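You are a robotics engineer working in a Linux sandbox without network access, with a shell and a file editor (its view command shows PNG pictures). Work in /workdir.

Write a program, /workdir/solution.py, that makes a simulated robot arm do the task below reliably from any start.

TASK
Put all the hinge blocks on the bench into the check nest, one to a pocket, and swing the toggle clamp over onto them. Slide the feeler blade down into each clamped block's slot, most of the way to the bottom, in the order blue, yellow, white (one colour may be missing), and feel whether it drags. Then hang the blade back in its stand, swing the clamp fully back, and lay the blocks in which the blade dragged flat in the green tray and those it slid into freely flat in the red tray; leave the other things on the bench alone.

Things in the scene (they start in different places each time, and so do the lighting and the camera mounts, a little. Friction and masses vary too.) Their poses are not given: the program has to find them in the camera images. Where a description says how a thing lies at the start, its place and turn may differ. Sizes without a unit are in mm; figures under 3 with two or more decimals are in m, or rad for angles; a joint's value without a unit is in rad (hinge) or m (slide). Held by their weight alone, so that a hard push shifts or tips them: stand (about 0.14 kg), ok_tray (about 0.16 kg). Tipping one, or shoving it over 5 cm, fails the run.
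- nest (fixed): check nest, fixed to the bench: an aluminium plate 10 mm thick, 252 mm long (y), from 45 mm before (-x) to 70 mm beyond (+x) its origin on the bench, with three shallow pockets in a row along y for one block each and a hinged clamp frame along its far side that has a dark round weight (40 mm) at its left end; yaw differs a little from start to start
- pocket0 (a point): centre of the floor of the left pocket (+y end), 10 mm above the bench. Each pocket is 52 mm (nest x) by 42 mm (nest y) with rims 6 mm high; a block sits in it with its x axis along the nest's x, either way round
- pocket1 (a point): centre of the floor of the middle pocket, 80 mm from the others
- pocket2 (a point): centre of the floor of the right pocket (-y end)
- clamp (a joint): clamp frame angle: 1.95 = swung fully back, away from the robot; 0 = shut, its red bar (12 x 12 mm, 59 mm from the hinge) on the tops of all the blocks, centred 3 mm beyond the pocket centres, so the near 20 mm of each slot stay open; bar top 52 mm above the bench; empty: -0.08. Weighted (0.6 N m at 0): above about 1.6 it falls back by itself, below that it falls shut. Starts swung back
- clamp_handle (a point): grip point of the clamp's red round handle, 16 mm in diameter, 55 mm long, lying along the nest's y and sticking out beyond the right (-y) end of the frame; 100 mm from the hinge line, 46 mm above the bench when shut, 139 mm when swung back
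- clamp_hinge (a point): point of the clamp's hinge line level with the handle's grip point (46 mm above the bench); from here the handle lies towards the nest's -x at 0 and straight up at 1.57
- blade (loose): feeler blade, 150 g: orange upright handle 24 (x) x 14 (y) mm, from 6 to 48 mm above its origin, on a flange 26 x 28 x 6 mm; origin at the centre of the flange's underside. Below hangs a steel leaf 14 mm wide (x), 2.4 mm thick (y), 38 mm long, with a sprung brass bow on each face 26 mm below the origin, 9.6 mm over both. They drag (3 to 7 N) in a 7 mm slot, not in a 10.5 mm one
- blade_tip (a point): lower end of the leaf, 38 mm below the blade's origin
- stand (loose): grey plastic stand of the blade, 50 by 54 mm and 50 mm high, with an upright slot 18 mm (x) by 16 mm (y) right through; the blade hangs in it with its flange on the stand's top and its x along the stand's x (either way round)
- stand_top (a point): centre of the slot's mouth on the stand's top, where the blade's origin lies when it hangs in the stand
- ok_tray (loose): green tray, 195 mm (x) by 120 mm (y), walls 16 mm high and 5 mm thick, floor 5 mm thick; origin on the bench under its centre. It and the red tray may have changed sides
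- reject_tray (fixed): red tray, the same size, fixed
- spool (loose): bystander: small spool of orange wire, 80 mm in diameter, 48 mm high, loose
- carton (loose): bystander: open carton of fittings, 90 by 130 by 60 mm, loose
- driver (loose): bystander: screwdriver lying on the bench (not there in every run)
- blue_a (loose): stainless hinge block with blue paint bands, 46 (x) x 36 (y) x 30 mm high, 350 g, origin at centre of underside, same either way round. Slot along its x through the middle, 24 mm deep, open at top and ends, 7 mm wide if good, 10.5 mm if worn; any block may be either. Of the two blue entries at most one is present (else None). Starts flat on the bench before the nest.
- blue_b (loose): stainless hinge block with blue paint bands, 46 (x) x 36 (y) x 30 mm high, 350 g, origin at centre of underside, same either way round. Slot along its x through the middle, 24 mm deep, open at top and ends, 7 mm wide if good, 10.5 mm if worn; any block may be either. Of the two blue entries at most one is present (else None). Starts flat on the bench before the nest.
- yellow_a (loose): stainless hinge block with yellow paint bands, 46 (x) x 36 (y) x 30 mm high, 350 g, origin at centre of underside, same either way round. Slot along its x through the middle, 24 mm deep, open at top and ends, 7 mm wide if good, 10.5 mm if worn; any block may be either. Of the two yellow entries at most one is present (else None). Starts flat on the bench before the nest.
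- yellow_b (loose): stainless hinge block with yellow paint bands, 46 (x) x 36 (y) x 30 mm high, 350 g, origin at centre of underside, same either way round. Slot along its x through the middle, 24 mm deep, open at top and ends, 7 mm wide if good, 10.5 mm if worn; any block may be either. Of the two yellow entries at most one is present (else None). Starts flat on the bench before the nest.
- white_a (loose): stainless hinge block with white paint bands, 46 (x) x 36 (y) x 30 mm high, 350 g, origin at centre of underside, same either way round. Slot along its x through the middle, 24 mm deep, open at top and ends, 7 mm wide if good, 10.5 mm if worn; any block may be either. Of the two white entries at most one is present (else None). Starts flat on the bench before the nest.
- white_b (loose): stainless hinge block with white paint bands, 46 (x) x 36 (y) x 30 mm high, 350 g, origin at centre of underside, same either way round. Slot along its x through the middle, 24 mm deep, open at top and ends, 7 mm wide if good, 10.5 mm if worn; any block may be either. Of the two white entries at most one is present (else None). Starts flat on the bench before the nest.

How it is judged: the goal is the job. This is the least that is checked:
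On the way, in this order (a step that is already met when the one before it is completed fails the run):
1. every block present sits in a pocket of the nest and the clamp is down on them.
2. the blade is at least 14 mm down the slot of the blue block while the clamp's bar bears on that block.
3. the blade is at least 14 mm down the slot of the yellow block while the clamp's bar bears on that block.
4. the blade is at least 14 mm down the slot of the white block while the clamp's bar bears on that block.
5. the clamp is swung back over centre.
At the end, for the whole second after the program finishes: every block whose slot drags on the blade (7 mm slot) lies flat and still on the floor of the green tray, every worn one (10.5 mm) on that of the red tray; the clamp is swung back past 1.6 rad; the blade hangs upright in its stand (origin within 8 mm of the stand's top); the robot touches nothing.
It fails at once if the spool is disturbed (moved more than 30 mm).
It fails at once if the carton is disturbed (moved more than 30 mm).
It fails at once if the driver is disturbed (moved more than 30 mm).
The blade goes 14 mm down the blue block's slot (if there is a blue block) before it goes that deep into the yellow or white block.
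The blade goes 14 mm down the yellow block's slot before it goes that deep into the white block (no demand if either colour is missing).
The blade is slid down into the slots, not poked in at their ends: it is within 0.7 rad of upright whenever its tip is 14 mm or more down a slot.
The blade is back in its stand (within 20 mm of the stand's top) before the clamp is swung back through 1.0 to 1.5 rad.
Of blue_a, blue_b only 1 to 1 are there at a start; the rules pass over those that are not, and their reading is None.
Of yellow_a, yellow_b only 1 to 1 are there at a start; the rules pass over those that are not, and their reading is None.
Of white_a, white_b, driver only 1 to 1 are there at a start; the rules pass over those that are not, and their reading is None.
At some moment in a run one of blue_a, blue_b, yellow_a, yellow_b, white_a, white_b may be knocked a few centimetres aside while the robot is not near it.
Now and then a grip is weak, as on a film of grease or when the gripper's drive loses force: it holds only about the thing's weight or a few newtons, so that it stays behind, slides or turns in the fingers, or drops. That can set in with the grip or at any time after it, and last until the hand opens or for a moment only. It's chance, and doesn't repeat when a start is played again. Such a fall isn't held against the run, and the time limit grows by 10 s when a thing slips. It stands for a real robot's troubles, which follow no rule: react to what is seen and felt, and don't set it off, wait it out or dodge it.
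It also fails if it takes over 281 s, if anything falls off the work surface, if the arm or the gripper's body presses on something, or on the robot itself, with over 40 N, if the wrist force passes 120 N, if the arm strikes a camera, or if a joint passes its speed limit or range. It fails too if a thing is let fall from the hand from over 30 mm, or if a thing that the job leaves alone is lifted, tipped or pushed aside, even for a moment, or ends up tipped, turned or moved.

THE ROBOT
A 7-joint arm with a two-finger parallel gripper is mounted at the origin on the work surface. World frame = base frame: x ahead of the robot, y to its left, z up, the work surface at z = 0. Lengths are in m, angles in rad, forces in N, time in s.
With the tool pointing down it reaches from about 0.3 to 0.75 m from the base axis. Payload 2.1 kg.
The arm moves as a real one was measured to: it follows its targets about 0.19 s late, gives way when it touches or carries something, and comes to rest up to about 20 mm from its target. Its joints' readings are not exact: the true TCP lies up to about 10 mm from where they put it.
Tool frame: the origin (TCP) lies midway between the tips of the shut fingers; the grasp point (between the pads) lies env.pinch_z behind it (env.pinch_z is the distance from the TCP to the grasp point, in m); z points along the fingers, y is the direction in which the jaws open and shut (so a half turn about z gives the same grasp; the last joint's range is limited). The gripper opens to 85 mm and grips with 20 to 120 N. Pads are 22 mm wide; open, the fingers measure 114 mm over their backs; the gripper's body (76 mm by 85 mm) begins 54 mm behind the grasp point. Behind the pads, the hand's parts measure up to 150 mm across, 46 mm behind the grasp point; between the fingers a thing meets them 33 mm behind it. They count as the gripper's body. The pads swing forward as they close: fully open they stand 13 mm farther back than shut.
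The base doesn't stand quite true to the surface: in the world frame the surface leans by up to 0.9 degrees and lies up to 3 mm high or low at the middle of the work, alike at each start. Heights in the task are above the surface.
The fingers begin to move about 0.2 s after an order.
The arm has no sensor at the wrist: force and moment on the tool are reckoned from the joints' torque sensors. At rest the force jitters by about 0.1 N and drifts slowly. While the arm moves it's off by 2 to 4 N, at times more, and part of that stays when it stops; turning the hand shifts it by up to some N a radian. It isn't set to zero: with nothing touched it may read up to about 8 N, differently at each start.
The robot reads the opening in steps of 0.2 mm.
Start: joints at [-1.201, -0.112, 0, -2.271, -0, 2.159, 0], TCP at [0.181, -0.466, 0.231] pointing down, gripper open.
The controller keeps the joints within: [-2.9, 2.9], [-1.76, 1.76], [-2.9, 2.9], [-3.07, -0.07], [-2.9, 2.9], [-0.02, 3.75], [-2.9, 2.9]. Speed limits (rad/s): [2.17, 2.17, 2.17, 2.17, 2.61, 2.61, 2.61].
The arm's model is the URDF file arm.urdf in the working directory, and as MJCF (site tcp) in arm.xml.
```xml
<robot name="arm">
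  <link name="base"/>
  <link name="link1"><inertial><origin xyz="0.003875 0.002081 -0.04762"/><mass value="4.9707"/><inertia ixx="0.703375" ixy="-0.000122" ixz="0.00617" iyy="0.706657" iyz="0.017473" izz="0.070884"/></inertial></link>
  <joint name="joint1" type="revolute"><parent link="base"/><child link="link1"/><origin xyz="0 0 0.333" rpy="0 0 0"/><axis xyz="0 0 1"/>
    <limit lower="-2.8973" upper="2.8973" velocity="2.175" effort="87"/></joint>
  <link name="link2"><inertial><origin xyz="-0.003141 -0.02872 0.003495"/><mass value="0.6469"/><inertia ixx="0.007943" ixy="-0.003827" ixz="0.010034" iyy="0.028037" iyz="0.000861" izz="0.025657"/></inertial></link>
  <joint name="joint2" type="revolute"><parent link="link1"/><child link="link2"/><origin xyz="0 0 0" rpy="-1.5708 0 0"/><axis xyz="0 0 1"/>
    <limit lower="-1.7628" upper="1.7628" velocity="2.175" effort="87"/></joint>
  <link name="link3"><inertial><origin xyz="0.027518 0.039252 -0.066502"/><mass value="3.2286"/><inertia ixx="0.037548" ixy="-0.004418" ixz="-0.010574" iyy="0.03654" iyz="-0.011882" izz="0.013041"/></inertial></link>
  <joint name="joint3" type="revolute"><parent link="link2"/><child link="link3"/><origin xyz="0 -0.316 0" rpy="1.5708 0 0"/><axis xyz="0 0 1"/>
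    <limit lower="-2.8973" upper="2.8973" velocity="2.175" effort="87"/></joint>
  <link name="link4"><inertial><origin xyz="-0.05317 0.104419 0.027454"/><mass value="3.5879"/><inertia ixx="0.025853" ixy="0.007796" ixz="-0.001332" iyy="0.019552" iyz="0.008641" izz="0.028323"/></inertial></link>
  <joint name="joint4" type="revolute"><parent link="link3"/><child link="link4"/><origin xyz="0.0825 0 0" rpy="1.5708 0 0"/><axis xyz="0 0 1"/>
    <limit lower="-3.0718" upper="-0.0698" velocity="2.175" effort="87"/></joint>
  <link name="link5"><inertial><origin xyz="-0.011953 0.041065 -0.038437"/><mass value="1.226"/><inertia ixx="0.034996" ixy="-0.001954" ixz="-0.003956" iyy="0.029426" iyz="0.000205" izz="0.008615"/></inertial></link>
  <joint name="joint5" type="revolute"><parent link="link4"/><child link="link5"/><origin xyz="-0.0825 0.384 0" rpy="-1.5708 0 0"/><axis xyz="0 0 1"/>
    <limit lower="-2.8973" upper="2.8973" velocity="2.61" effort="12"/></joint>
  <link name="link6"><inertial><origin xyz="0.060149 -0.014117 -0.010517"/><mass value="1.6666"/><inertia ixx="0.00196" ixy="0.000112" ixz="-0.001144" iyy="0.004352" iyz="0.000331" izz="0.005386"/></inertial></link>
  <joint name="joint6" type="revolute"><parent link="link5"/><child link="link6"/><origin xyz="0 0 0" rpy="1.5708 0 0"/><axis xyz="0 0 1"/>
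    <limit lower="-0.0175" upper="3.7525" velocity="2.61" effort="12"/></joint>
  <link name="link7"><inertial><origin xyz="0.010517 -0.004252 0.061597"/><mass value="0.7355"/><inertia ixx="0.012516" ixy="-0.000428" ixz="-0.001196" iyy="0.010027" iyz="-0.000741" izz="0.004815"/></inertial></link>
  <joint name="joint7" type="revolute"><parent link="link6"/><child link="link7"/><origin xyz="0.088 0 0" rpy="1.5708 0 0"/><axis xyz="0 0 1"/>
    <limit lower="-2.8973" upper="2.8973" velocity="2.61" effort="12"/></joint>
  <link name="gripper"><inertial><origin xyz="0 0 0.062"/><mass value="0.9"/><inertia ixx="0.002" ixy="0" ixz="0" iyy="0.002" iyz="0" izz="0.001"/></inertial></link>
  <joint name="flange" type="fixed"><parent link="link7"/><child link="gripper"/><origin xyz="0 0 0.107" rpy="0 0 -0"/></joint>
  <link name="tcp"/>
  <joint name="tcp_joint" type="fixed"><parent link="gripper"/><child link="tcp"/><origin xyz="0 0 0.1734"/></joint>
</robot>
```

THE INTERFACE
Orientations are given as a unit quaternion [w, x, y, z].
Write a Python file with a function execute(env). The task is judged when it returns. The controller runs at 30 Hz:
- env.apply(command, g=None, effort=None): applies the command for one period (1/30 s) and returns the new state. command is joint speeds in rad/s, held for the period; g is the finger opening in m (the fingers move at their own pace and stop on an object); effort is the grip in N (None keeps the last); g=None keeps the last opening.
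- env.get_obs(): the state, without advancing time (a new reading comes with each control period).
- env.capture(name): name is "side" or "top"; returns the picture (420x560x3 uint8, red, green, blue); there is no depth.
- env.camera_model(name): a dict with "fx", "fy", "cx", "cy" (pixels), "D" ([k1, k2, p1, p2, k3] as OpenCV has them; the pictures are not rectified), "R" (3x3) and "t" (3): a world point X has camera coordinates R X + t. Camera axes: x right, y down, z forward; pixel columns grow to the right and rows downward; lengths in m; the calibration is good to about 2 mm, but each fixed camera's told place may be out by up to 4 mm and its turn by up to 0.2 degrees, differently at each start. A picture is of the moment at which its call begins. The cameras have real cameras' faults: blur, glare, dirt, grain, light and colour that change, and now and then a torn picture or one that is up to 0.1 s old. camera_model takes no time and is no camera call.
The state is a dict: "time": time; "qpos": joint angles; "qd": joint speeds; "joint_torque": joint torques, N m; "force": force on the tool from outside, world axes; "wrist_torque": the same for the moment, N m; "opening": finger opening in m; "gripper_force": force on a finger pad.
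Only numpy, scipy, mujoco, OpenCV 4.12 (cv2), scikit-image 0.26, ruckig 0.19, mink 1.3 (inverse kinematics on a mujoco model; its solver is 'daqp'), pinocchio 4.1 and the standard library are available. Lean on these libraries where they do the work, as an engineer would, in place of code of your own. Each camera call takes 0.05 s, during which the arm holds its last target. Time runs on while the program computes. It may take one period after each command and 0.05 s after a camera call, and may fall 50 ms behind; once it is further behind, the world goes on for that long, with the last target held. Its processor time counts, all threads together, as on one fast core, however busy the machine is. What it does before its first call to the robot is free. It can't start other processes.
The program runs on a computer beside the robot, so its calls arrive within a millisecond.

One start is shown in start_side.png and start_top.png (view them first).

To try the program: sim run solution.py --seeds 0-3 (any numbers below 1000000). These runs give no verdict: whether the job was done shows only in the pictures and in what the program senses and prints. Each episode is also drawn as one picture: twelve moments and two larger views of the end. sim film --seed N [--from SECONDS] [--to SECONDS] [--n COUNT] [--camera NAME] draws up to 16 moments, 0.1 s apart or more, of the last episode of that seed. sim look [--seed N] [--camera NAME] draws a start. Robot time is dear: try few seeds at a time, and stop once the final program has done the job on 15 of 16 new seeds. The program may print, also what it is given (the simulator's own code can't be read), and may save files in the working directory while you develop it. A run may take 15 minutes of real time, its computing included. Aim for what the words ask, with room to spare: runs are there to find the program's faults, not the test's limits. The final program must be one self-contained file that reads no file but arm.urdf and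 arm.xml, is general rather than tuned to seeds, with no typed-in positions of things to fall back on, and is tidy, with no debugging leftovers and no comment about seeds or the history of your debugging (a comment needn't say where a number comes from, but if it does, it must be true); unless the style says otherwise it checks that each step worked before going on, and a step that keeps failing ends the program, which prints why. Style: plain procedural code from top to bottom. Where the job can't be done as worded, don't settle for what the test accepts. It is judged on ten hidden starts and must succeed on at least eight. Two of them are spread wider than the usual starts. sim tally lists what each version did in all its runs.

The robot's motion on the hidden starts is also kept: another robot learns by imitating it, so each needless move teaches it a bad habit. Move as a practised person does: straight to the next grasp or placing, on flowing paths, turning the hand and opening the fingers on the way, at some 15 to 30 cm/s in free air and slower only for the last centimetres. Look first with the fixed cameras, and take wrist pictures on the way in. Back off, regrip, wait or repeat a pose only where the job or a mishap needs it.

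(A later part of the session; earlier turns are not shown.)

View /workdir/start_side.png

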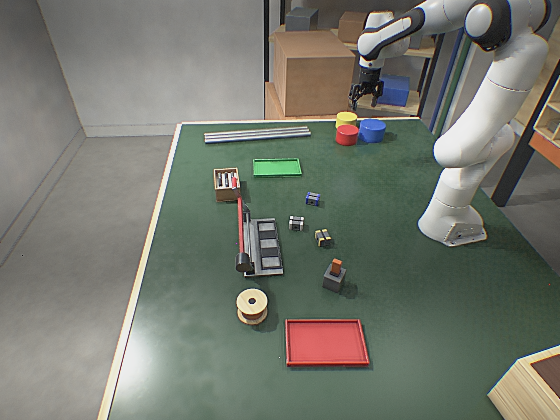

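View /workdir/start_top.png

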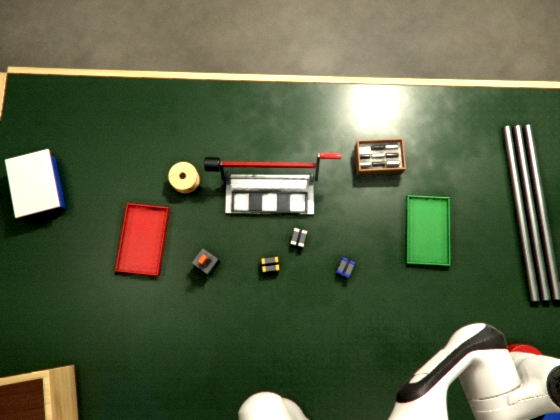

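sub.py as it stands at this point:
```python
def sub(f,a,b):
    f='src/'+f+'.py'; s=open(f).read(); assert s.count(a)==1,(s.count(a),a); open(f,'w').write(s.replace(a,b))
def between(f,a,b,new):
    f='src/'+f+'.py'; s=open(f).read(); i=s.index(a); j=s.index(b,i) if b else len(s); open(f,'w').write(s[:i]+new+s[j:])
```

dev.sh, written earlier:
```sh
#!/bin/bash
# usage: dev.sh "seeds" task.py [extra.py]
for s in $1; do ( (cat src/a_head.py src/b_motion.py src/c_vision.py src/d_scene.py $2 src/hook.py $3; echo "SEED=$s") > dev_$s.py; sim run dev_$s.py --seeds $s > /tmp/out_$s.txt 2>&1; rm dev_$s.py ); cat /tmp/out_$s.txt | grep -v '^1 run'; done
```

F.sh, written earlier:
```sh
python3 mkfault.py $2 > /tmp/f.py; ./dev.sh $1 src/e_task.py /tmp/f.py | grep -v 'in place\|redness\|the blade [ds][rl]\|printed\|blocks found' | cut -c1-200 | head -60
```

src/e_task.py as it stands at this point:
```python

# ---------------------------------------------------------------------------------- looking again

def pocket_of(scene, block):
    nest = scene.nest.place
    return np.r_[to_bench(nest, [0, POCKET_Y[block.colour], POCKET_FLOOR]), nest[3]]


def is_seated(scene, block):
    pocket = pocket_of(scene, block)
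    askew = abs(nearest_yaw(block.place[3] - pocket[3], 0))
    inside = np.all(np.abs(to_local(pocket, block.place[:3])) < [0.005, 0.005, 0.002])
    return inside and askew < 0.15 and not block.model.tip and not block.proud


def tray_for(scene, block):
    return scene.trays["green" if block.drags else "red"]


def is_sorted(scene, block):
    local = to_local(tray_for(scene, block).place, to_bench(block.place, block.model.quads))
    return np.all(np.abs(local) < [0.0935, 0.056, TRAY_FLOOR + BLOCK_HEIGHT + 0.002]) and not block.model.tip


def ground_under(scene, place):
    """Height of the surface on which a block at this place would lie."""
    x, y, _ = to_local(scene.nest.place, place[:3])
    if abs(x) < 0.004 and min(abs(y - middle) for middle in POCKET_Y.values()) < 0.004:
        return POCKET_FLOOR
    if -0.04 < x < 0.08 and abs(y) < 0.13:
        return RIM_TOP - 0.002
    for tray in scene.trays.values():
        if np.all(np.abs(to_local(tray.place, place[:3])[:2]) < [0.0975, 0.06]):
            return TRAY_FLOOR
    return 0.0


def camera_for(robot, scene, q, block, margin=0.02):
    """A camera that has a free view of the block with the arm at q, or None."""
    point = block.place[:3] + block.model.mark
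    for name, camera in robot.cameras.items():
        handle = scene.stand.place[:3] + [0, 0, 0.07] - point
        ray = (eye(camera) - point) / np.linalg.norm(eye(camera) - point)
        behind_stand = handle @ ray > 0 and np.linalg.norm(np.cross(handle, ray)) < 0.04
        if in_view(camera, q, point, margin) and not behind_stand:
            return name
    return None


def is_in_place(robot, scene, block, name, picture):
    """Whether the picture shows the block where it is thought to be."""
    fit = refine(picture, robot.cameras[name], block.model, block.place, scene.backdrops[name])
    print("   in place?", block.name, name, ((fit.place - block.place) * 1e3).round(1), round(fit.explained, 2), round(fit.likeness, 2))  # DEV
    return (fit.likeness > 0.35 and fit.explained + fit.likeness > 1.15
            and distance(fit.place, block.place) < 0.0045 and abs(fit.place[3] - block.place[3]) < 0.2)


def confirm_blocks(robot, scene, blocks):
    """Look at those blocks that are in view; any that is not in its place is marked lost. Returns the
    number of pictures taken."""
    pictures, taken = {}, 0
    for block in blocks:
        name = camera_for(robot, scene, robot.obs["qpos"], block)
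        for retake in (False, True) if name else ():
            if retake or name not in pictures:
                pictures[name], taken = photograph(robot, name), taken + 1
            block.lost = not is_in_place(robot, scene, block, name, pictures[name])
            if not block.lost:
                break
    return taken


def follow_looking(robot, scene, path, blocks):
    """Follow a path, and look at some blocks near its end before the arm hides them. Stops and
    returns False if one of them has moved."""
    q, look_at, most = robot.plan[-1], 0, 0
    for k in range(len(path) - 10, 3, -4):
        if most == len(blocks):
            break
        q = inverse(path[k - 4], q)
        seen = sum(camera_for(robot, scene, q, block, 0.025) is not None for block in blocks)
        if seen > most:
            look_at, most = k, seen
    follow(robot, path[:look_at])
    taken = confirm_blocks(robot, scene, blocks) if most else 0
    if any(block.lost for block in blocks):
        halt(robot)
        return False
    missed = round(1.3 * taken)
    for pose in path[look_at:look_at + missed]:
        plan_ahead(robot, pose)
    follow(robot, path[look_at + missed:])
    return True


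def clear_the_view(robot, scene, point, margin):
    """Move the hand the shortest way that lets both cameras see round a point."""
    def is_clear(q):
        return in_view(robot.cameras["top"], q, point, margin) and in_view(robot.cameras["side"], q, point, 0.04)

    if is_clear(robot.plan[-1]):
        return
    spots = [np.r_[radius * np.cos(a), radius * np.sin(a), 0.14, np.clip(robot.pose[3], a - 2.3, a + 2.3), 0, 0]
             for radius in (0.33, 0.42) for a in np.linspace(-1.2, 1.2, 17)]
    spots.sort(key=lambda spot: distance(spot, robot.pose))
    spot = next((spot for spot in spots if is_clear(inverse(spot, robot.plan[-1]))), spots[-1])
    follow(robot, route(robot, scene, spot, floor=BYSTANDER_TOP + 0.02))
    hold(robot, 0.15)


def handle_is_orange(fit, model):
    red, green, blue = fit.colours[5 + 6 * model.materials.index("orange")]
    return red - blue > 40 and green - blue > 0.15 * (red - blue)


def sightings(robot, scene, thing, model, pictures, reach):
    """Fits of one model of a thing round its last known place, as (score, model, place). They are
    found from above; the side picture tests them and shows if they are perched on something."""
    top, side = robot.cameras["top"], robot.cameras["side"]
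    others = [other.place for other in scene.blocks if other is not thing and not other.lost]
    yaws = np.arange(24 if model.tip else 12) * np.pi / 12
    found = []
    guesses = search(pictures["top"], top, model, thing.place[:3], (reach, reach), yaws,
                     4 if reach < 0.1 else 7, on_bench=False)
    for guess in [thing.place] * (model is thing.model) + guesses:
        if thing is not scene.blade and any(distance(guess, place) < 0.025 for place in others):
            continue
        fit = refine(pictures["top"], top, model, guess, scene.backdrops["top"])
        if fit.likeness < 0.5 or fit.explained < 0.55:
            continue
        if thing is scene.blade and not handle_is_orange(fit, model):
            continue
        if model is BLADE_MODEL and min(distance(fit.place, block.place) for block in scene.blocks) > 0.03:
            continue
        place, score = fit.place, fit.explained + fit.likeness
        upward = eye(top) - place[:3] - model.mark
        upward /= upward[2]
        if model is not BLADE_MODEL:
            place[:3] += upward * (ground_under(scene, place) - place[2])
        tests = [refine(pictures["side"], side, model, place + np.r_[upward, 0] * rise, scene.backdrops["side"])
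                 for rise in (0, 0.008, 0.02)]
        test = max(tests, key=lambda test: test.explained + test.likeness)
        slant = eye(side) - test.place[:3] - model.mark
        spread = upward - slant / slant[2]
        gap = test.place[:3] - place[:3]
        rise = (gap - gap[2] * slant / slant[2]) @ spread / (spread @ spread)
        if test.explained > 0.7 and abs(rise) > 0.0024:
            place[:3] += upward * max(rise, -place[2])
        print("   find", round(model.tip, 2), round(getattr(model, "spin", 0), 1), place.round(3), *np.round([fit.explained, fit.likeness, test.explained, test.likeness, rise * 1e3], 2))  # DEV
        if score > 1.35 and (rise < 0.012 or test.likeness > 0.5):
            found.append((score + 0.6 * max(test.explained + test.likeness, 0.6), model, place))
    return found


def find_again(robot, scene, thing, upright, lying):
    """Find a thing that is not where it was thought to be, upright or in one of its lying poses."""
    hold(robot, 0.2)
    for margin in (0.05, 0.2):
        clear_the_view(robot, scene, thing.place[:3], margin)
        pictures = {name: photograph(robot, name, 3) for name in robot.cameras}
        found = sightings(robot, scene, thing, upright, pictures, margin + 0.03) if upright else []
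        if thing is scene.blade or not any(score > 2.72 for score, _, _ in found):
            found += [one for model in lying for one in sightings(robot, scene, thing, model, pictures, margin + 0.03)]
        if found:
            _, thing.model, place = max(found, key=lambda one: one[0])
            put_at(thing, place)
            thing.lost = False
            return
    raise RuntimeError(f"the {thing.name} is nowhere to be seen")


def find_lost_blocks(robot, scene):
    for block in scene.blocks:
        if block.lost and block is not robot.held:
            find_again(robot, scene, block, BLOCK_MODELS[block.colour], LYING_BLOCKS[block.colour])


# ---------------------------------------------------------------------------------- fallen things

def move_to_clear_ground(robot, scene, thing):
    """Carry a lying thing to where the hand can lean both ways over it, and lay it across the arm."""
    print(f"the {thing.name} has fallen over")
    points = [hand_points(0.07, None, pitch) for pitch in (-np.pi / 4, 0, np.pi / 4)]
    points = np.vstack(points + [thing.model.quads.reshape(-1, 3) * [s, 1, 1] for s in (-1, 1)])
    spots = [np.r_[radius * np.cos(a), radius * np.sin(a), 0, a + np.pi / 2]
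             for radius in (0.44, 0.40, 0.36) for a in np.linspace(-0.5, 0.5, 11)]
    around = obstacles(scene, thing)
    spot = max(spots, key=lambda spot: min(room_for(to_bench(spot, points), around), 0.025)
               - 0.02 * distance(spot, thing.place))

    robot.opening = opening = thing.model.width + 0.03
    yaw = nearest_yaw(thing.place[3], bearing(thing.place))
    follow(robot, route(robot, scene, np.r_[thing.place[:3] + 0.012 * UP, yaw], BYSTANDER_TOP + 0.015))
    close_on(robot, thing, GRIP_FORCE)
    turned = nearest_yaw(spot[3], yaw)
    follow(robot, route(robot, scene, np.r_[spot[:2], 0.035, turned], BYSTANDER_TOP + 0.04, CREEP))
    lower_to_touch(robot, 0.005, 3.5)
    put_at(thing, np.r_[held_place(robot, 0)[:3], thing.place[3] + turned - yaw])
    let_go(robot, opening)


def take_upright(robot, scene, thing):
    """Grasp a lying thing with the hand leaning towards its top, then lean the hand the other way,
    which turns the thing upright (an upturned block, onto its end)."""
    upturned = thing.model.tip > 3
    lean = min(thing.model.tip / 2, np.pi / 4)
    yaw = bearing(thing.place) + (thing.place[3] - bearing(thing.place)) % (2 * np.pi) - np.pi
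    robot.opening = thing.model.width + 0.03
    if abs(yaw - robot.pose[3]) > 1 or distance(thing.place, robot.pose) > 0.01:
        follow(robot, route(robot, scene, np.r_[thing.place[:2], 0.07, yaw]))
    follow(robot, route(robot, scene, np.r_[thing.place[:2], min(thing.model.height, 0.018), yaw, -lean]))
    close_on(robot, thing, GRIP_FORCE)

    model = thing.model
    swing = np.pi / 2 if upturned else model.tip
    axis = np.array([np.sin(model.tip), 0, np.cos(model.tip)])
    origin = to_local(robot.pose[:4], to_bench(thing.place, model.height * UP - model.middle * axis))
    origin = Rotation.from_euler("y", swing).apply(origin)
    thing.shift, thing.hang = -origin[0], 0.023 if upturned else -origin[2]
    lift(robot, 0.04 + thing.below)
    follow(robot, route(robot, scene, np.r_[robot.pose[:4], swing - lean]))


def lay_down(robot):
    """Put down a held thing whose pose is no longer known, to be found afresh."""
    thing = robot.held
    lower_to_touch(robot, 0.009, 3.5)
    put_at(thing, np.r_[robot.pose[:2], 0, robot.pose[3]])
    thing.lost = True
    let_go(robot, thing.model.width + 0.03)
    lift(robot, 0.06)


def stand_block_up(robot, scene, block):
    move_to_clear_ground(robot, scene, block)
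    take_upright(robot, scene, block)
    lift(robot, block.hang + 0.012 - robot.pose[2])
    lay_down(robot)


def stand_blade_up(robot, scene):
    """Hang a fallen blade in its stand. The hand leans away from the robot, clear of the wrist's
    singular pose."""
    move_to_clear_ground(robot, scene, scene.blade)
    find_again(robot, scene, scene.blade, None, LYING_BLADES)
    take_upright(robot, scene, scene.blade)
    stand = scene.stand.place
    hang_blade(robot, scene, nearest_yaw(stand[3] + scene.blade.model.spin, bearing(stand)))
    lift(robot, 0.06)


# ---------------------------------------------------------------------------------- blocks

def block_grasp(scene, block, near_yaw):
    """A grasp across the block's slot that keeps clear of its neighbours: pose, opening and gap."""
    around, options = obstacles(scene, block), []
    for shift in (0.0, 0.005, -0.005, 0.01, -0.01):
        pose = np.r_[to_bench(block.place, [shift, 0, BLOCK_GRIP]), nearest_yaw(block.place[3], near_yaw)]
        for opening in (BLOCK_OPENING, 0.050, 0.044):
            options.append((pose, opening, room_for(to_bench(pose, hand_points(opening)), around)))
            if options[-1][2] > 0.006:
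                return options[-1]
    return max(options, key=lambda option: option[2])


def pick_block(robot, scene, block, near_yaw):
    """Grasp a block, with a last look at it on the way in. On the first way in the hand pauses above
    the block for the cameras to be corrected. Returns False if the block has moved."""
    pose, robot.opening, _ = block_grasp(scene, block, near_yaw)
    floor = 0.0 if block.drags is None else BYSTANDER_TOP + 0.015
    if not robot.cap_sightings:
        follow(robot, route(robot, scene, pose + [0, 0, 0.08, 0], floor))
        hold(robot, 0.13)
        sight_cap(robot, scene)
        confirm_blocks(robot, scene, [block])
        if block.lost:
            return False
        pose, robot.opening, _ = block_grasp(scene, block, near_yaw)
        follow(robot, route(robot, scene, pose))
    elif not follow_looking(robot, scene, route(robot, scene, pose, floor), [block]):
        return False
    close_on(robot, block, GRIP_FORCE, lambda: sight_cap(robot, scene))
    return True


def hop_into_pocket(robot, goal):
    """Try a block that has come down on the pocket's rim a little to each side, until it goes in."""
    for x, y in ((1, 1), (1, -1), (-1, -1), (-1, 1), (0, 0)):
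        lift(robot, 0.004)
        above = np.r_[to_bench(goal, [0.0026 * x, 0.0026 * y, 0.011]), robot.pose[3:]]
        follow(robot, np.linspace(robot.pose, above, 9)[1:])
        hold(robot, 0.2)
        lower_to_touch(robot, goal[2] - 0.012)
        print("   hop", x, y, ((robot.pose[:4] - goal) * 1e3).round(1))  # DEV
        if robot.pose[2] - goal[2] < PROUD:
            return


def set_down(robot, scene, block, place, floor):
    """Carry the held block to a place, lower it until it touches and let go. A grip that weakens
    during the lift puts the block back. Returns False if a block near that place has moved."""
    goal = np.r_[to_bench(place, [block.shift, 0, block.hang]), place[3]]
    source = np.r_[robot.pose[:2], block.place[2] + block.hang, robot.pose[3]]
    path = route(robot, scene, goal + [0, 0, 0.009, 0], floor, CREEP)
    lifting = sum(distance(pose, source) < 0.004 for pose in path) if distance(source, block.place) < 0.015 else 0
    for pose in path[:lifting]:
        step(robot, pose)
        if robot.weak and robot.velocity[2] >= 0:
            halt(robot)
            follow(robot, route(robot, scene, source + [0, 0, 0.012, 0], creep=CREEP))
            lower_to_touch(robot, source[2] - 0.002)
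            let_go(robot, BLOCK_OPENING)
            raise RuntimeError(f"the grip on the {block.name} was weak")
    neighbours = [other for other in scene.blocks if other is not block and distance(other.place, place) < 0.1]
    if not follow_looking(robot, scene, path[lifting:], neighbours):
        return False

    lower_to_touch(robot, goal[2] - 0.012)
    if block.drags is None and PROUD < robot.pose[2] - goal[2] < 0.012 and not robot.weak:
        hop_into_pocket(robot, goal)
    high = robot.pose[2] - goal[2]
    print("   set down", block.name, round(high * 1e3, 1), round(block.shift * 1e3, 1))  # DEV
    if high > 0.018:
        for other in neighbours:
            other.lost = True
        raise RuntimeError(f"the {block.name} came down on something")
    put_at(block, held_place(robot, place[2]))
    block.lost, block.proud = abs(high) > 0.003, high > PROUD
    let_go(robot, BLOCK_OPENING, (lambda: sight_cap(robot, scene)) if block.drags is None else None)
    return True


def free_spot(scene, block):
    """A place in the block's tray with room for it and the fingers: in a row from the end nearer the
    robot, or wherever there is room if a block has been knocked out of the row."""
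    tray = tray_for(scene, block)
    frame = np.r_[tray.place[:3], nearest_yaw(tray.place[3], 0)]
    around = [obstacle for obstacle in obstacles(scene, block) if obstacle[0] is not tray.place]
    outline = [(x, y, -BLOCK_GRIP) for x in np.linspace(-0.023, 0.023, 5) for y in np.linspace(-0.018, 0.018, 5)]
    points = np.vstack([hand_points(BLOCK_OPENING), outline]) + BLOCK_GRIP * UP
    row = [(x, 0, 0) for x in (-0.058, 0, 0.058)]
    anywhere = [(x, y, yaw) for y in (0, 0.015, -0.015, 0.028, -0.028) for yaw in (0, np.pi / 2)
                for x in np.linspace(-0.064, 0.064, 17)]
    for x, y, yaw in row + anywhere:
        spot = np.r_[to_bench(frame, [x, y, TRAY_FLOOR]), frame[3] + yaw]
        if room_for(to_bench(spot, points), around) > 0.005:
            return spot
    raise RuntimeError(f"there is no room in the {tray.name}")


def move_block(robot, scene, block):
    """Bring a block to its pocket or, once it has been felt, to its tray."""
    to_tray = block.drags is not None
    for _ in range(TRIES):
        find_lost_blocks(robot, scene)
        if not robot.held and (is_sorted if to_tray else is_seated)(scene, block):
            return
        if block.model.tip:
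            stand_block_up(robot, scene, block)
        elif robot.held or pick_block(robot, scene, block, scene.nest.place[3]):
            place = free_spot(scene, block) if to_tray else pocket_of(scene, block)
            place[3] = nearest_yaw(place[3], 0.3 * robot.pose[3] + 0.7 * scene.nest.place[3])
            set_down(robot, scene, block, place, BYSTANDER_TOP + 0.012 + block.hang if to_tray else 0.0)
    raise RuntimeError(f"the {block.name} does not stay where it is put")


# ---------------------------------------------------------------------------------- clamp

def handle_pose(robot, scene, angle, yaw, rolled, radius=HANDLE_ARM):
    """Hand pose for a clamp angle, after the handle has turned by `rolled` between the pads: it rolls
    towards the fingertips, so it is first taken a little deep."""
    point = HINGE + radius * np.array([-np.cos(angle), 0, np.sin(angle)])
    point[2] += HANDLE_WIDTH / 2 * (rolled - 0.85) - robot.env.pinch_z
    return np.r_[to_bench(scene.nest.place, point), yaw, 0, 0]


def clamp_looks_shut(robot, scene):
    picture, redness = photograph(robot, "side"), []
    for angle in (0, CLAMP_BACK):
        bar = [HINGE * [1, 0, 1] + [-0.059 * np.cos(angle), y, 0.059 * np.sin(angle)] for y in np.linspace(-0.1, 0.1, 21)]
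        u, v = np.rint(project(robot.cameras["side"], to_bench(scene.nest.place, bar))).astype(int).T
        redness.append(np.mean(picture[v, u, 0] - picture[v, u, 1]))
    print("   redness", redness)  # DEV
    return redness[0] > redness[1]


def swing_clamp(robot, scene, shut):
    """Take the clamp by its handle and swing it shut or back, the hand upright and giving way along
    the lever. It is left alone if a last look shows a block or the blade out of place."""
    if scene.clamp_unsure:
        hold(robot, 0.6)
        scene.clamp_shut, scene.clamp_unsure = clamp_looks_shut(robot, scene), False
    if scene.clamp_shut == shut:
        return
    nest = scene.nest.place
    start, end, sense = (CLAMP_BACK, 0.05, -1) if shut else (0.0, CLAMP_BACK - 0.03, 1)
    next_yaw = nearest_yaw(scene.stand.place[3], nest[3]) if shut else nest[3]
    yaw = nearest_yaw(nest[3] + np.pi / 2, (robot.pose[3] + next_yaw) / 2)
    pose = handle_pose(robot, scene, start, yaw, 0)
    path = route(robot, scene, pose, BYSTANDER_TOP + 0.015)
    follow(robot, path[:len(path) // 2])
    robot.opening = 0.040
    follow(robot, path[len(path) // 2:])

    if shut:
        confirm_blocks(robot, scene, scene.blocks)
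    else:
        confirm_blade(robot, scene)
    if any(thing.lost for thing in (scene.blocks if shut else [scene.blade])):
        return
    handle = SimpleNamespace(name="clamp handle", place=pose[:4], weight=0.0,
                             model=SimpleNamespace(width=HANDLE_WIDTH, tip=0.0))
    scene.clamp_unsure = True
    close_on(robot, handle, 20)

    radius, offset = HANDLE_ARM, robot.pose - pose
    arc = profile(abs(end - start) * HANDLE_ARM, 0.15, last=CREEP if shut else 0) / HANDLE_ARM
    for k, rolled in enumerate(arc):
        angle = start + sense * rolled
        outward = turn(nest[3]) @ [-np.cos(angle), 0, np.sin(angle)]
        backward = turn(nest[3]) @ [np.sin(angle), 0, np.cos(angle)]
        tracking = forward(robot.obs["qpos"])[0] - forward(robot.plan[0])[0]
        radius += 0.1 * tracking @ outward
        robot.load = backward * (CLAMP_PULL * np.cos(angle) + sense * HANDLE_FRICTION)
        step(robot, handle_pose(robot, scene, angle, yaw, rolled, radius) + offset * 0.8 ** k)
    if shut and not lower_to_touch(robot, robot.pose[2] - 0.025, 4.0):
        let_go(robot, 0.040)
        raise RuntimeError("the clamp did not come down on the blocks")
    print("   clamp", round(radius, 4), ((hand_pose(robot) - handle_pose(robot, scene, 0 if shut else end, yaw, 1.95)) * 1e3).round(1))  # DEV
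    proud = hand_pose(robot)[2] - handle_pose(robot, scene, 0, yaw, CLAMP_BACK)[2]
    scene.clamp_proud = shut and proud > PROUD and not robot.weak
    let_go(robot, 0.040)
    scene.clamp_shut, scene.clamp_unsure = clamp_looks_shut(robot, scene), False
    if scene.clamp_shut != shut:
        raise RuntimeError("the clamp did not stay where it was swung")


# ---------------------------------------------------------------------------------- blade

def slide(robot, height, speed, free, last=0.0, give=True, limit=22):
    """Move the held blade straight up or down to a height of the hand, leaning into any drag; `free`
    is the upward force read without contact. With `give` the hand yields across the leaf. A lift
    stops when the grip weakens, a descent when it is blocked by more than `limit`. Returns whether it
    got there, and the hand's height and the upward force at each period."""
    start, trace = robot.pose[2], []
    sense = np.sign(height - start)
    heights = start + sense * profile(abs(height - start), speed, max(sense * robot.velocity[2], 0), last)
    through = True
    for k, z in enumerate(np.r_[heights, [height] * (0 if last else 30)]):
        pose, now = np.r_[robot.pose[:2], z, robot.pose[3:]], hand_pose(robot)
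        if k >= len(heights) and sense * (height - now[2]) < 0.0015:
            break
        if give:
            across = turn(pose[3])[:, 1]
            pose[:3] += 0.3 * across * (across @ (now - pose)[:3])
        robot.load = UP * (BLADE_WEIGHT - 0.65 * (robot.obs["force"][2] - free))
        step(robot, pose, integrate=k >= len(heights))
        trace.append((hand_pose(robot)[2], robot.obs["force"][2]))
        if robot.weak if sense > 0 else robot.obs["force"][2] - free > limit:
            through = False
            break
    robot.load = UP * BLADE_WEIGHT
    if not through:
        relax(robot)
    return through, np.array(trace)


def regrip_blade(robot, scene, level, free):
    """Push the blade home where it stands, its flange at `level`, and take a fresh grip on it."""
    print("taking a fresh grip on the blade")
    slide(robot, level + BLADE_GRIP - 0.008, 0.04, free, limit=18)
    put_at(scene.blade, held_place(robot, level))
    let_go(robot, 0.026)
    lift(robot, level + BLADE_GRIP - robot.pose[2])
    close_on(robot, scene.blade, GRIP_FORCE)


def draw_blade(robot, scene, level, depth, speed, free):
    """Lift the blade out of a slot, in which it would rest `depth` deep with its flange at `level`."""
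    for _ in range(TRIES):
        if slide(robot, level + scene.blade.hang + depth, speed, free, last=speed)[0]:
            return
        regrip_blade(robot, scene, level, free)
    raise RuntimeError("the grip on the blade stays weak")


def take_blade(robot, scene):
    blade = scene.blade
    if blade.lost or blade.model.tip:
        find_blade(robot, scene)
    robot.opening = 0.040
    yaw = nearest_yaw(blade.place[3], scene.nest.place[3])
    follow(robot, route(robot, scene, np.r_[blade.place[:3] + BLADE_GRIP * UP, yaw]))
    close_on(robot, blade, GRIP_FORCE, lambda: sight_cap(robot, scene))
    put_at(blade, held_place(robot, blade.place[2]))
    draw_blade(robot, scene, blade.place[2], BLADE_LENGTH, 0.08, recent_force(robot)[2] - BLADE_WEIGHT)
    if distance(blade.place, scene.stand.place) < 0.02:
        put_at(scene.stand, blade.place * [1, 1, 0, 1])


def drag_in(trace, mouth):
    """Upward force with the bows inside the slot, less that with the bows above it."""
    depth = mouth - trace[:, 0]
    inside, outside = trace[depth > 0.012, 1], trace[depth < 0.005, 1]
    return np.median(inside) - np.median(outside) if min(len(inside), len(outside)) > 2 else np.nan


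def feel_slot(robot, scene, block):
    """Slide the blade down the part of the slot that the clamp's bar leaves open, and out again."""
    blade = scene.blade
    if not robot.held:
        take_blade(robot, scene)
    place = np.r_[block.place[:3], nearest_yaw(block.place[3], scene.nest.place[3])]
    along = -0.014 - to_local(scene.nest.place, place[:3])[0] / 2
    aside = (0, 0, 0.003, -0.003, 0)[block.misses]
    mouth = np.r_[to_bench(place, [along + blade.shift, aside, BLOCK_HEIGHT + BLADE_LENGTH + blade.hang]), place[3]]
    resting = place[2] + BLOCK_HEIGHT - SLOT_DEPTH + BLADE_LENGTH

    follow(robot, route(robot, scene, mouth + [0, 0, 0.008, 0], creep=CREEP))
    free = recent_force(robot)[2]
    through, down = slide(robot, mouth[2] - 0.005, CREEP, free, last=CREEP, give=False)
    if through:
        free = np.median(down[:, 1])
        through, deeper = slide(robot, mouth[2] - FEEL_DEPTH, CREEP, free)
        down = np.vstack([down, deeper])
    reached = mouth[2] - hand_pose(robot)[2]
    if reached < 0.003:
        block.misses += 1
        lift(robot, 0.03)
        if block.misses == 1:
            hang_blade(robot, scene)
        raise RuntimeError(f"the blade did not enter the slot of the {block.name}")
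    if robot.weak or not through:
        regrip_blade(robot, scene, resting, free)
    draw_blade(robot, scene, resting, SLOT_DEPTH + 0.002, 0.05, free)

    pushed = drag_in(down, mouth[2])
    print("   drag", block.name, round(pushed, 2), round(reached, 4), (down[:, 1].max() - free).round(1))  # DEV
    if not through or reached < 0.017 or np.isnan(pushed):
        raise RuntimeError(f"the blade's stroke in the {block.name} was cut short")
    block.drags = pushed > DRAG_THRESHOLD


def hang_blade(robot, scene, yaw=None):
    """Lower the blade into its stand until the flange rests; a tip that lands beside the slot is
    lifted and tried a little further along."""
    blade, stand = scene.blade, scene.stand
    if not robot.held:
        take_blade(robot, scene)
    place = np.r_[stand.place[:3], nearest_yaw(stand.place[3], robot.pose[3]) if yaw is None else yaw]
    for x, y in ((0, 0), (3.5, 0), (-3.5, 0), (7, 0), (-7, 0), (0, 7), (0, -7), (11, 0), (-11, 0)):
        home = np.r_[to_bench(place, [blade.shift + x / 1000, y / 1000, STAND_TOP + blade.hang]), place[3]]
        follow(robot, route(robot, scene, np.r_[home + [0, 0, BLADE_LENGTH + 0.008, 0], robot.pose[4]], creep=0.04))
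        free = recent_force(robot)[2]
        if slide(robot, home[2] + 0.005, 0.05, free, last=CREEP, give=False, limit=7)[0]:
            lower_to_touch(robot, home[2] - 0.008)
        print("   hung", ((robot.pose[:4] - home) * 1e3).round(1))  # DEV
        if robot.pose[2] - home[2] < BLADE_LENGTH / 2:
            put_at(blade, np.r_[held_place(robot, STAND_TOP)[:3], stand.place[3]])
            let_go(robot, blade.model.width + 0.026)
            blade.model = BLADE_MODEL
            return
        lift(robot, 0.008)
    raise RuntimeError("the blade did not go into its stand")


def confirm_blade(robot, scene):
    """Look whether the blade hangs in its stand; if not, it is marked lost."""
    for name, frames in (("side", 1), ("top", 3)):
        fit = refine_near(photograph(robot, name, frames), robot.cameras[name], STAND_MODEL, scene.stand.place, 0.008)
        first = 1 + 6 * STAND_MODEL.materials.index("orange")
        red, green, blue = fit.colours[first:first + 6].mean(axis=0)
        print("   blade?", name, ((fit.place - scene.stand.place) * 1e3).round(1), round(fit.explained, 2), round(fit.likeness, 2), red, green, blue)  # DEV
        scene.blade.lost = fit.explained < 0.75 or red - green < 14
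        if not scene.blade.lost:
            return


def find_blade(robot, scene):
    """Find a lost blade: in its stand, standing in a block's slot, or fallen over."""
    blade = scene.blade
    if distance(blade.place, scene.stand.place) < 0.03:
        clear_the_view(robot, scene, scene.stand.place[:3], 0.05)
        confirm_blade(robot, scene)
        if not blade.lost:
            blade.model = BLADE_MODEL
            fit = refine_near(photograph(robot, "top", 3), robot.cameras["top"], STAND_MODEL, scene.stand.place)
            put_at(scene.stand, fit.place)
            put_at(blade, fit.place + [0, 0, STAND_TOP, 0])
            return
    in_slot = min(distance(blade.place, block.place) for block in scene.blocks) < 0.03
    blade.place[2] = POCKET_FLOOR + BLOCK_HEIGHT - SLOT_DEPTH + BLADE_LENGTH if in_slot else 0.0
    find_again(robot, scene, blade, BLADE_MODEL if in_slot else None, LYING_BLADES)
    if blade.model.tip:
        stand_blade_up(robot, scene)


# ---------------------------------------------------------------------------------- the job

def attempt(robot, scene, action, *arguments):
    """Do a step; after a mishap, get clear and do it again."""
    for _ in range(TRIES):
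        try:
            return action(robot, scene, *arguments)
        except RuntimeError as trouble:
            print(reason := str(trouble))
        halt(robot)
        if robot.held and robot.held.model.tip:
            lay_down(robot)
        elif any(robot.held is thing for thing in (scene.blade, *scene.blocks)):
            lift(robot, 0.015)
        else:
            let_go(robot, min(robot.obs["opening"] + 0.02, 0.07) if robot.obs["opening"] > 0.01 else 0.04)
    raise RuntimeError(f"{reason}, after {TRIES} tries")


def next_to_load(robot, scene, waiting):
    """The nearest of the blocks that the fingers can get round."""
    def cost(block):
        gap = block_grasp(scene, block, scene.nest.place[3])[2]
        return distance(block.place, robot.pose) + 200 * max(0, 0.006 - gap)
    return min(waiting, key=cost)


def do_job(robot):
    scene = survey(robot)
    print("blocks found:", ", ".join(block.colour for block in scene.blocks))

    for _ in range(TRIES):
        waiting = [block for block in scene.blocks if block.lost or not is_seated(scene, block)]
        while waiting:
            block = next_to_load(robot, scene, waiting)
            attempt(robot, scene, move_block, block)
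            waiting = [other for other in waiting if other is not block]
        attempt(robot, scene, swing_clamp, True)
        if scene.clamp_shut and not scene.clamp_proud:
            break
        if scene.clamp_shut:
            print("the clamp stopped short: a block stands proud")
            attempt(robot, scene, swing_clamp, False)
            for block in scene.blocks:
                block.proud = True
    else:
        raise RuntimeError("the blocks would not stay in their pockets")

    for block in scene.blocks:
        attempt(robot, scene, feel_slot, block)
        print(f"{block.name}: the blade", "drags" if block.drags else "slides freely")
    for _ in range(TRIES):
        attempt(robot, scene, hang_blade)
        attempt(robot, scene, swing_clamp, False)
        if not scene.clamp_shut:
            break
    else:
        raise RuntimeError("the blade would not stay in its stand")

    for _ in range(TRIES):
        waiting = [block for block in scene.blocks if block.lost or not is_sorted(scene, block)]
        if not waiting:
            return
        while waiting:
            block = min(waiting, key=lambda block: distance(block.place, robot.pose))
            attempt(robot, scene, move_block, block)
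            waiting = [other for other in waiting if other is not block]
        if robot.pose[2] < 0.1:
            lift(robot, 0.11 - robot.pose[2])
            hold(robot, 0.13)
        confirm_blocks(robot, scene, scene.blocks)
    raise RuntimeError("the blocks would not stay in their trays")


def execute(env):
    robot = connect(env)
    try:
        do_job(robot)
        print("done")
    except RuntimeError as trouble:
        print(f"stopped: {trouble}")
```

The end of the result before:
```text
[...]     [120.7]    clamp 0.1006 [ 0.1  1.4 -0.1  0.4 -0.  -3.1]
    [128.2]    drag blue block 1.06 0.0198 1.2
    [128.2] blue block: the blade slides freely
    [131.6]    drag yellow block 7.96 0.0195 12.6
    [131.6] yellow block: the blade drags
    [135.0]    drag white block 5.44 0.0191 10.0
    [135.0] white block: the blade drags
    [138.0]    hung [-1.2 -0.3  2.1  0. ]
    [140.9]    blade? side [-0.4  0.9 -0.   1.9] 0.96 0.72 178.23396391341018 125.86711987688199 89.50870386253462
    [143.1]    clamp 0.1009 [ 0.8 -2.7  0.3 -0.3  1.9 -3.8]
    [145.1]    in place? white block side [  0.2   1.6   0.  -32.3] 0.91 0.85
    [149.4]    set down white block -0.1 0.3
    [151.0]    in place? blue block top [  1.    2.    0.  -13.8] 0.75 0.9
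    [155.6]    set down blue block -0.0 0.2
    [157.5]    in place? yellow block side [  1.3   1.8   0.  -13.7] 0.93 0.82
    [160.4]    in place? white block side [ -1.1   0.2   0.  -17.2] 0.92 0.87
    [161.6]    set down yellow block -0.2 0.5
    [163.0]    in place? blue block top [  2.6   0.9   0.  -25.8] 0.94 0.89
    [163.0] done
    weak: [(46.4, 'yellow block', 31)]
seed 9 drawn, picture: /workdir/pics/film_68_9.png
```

```bash
cd /workdir; export OMP_NUM_THREADS=1; python3 - <<'E'
from sub import *
between('e_task','def move_to_clear_ground','    robot.opening = opening =','''def clear_ground(scene, thing):
    """A place on the bench, its x across the arm, where the hand can lean both ways over a thing."""
    points = [hand_points(0.07, None, pitch) for pitch in (-np.pi / 4, 0, np.pi / 4)]
    points = np.vstack(points + [thing.model.quads.reshape(-1, 3) * [s, 1, 1] for s in (-1, 1)])
    spots = [np.r_[radius * np.cos(a), radius * np.sin(a), 0, a + np.pi / 2]
             for radius in (0.44, 0.40, 0.36) for a in np.linspace(-0.5, 0.5, 11)]
    around = obstacles(scene, thing)
    return max(spots, key=lambda spot: min(room_for(to_bench(spot, points), around), 0.025)
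               - 0.02 * distance(spot, thing.place))


def move_to_clear_ground(robot, scene, thing):
    print(f"the {thing.name} has fallen over")
    spot = clear_ground(scene, thing)
''')
sub('e_task','''    if block.drags is None and PROUD < robot.pose[2] - goal[2] < 0.012 and not robot.weak:
''','''    into_pocket = place[2] == POCKET_FLOOR
    if into_pocket and PROUD < robot.pose[2] - goal[2] < 0.012 and not robot.weak:
''')
sub('e_task','''    block.lost, block.proud = abs(high) > 0.003, high > PROUD
    let_go(robot, BLOCK_OPENING, (lambda: sight_cap(robot, scene)) if block.drags is None else None)
''','''    block.lost = abs(high) > 0.003 or place[2] == 0
    block.proud = into_pocket and high > PROUD and not robot.weak
    let_go(robot, BLOCK_OPENING, (lambda: sight_cap(robot, scene)) if into_pocket else None)
''')
sub('e_task','''    """Bring a block to its pocket or, once it has been felt, to its tray."""''','''    """Bring a block to its pocket or, once it has been felt, to its tray. One taken off a rim may be
    askew in the fingers, so it is first laid on the bench."""''')
sub('e_task','''            place = free_spot(scene, block) if to_tray else pocket_of(scene, block)
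''','''            if to_tray:
                place = free_spot(scene, block)
            elif block.proud or block.place[2] > POCKET_FLOOR + 0.002:
                place = np.r_[clear_ground(scene, block)[:3], scene.nest.place[3]]
            else:
                place = pocket_of(scene, block)
''')
E
./dev.sh 9 src/e_task.py /tmp/off.py | grep -v 'redness\|find 1.5\|hop' | cut -c1-170
```

```text
seed 9: ran (84.06 s, 2.51 s of it while the program computed)
  peaks (forces smoothed over 0.04 s; joint_speed as a share of its limit): {'wrist_N': 10.44, 'joint_speed': 0.69}
  printed:
    [0.0] blocks found: blue, yellow, white
    [6.3]    set down white block 5.8 0.8
    [6.7] [7.99321397 0.52468867 0.        ]
    [8.5]    find 0.0 0 [ 0.619 -0.077  0.014  0.046] 0.88 0.75 0.9 0.78 -2.33
    [8.5]    find 0.0 0 [ 0.619 -0.099  0.017  0.06 ] 0.81 0.75 0.84 0.14 3.09
    [8.5]    find 0.0 0 [ 0.618 -0.074  0.014  0.055] 0.88 0.7 0.9 0.77 -0.16
    [10.7]    in place? white block side [  -2.7    3.6    0.  -115.7] 0.91 0.79
    [13.8]    set down white block 2.9 1.1
    [14.2] [-180.90965392    5.37846516  -10.        ]
    [15.8]    find 0.0 0 [ 0.434 -0.086  0.     0.05 ] 0.95 0.79 0.96 0.83 0.61
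    [15.8]    find 0.0 0 [ 0.434 -0.086  0.     0.05 ] 0.95 0.79 0.96 0.83 0.63
    [15.8]    find 0.0 0 [ 0.47  -0.085  0.     0.013] 0.79 0.51 0.69 0.44 1.14
    [15.8]    find 0.0 0 [ 0.346 -0.138  0.     1.218] 0.89 0.51 0.3 0.36 7.11
    [17.4]    in place? white block side [-1.8  0.   0.  -9.4] 0.95 0.84
    [19.0] the white block slipped out of the fingers
    [21.4]    find 0.0 0 [ 0.468 -0.085  0.     0.006] 0.81 0.51 0.75 0.42 1.73
    [21.4]    find 0.0 0 [ 0.435 -0.086  0.     0.035] 0.96 0.75 0.94 0.82 0.28
    [22.7]    in place? white block side [-1.8  0.3  0.  -7.2] 0.95 0.82
    [25.6]    set down white block 0.1 0.1
    [27.2]    in place? blue block side [-0.1 -0.8  0.  18.9] 0.9 0.92
    [30.5]    set down blue block -0.1 0.5
    [31.7]    in place? yellow block side [-0.7  0.7  0.   7.9] 0.93 0.88
    [33.5]    in place? blue block side [-0.7  1.8  0.   0.4] 0.9 0.87
    [33.5]    in place? white block top [-2.5  0.9  0.  -0.8] 0.9 0.93
    [35.0]    set down yellow block 0.0 -0.5
    [37.7]    in place? blue block top [ -0.8   0.6   0.  -13.5] 0.88 0.93
    [37.7]    in place? yellow block side [-0.6  1.8  0.  -8.1] 0.93 0.82
    [37.7]    in place? white block side [-1.9  1.8  0.  -1.8] 0.92 0.85
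    [40.2]    clamp 0.1002 [ 0.4  1.8  0.   0.6 -0.5 -2.4]
    [47.8]    drag blue block -0.18 0.019 1.0
    [47.8] blue block: the blade slides freely
    [51.2]    drag yellow block 7.9 0.0192 14.4
    [51.2] yellow block: the blade drags
    [54.6]    drag white block 7.62 0.0201 11.4
    [54.6] white block: the blade drags
    [57.8]    hung [-0.6 -0.1 -0.2  0. ]
    [60.7]    blade? side [-0.5  0.6  0.  -1.5] 0.96 0.73 182.64199693148626 128.2381997136977 90.94714711498538
    [62.9]    clamp 0.1009 [ 0.7 -2.8  0.5 -0.1  2.7 -3.6]
    [64.9]    in place? white block side [-2.   1.5  0.  -5.8] 0.93 0.85
    [69.2]    set down white block -0.1 0.3
    [70.8]    in place? blue block top [ -0.9  -0.3   0.  -20. ] 0.77 0.91
    [75.2]    set down blue block -0.1 0.0
    [77.1]    in place? yellow block side [-0.3  2.2  0.  -7.3] 0.94 0.82
    [80.0]    in place? white block side [-3.3 -0.2  0.  -6. ] 0.92 0.87
    [81.2]    set down yellow block -0.2 0.5
    [82.6]    in place? blue block top [ 0.5  1.   0.  -1.8] 0.95 0.89
    [82.6] done
    weak: [(18.5, 'white block', 12)]
seed 9 drawn, picture: /workdir/pics/film_69_9.png
```

```bash
cd /workdir; export OMP_NUM_THREADS=1; bash F.sh 4 block:1:1.0,block:5:1.1 | grep -v 'drag\|hung\|blade?'; bash F.sh 12 block:1:0.8,block:4:0.9 | grep -v 'drag\|hung\|blade?'
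```

```text
seed 4: ran (58.78 s, 2.64 s of it while the program computed)
  peaks (forces smoothed over 0.04 s; joint_speed as a share of its limit): {'wrist_N': 20.92, 'joint_speed': 0.59}
    [5.9] FAULT ['block', '1', '1.0'] [ 0.593 -0.103  0.043 -0.108  0.     0.   ]
    [6.3]    set down yellow block 12.0 0.9
    [8.5]    find 0.0 0 [ 0.592 -0.101  0.01  -0.132] 0.84 0.89 0.88 0.73 -0.59
    [8.5]    find 0.0 0 [ 0.592 -0.101  0.01   3.01 ] 0.84 0.89 0.87 0.73 -0.59
    [8.5]    find 1.57 1.6 [ 0.591 -0.102  0.01   4.561] 0.65 0.6 0.68 0.5 -2.32
    [8.5]    find 3.14 0 [ 0.592 -0.101  0.01   3.001] 0.75 0.63 0.84 0.75 -1.06
    [13.6]    set down blue block 5.8 0.9
    [15.8]    find 0.0 0 [ 0.601 -0.022  0.01  -0.17 ] 0.78 0.89 0.82 0.72 -0.29
    [15.8]    find 0.0 0 [ 0.601 -0.022  0.01   2.968] 0.77 0.88 0.82 0.72 -0.24
    [15.8]    find 1.57 0 [ 0.632 -0.033  0.014  0.029] 0.6 0.78 0.31 0.02 20.88
    [15.8]    find 1.57 0 [ 0.599 -0.023  0.01   2.972] 0.67 0.66 0.29 0.25 7.05
    [21.6]    clamp 0.0994 [ 1.2  0.3 -0.3  0.2  0.6 -3. ]
    [29.0] taking a fresh grip on the blade
    [43.3]    clamp 0.1007 [ 0.5 -1.5  0.5  0.9  2.4 -3.2]
    [49.6]    set down yellow block 0.1 0.0
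    [55.9]    set down blue block 0.2 0.1
    [57.3] done
    weak: [(6.1, 'yellow block', 0), (12.1, 'blue block', 30), (27.4, 'blade', 18)]
seed 4 drawn, picture: /workdir/pics/film_70_4.png
seed 12: ran (51.92 s, 9.63 s of it while the program computed)
  peaks (forces smoothed over 0.04 s; joint_speed as a share of its limit): {'wrist_N': 12.37, 'joint_speed': 0.61}
    [5.3] FAULT ['block', '1', '0.8'] [ 0.452 -0.005  0.082  0.351  0.     0.   ]
    [6.2] the blue block slipped out of the fingers
    [8.4]    find 0.0 0 [0.44  0.076 0.    1.295] 0.68 0.51 0.31 0.34 19.14
    [8.4]    find 1.57 0 [0.418 0.082 0.    1.574] 0.97 0.86 0.9 0.8 -1.12
    [8.4]    find 1.57 0 [0.397 0.218 0.    0.717] 0.65 0.67 -2.15 0.3 17.72
    [8.4] the blue block has fallen over
    [30.0]    find 0.0 0 [ 0.385 -0.141  0.     1.176] 0.97 0.93 0.91 0.8 0.14
    [30.0]    find 0.0 0 [ 0.363 -0.123  0.005  1.209] 0.64 0.53 0.73 0.59 5.36
    [34.8] FAULT ['block', '4', '0.9'] [0.432 0.015 0.082 0.641 0.    0.   ]
    [35.7] the blue block slipped out of the fingers
    [38.0]    find 1.57 0 [0.394 0.087 0.    0.748] 0.8 0.61 0.56 0.27 29.95
    [40.2]    find 1.57 0 [0.412 0.067 0.    0.661] 0.66 0.57 0.61 0.43 19.36
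    [40.2] the blue block is nowhere to be seen
    [43.0]    find 1.57 0 [0.405 0.072 0.024 0.583] 0.75 0.74 0.76 0.45 24.37
    [43.0]    find 1.57 0 [0.409 0.069 0.022 0.57 ] 0.73 0.67 0.7 0.46 21.56
    [43.0] the blue block is nowhere to be seen
    [47.1]    find 1.57 0 [0.394 0.085 0.    0.787] 0.83 0.57 0.62 0.33 29.32
    [47.1]    find 1.57 0 [0.393 0.083 0.031 0.698] 0.75 0.76 0.71 0.3 31.4
    [47.1] the blue block is nowhere to be seen
    [50.5] stopped: the blue block is nowhere to be seen, after 5 tries
    weak: [(5.6, 'blue block', 0), (35.0, 'blue block', 0)]
seed 12 drawn, picture: /workdir/pics/film_71_12.png
```

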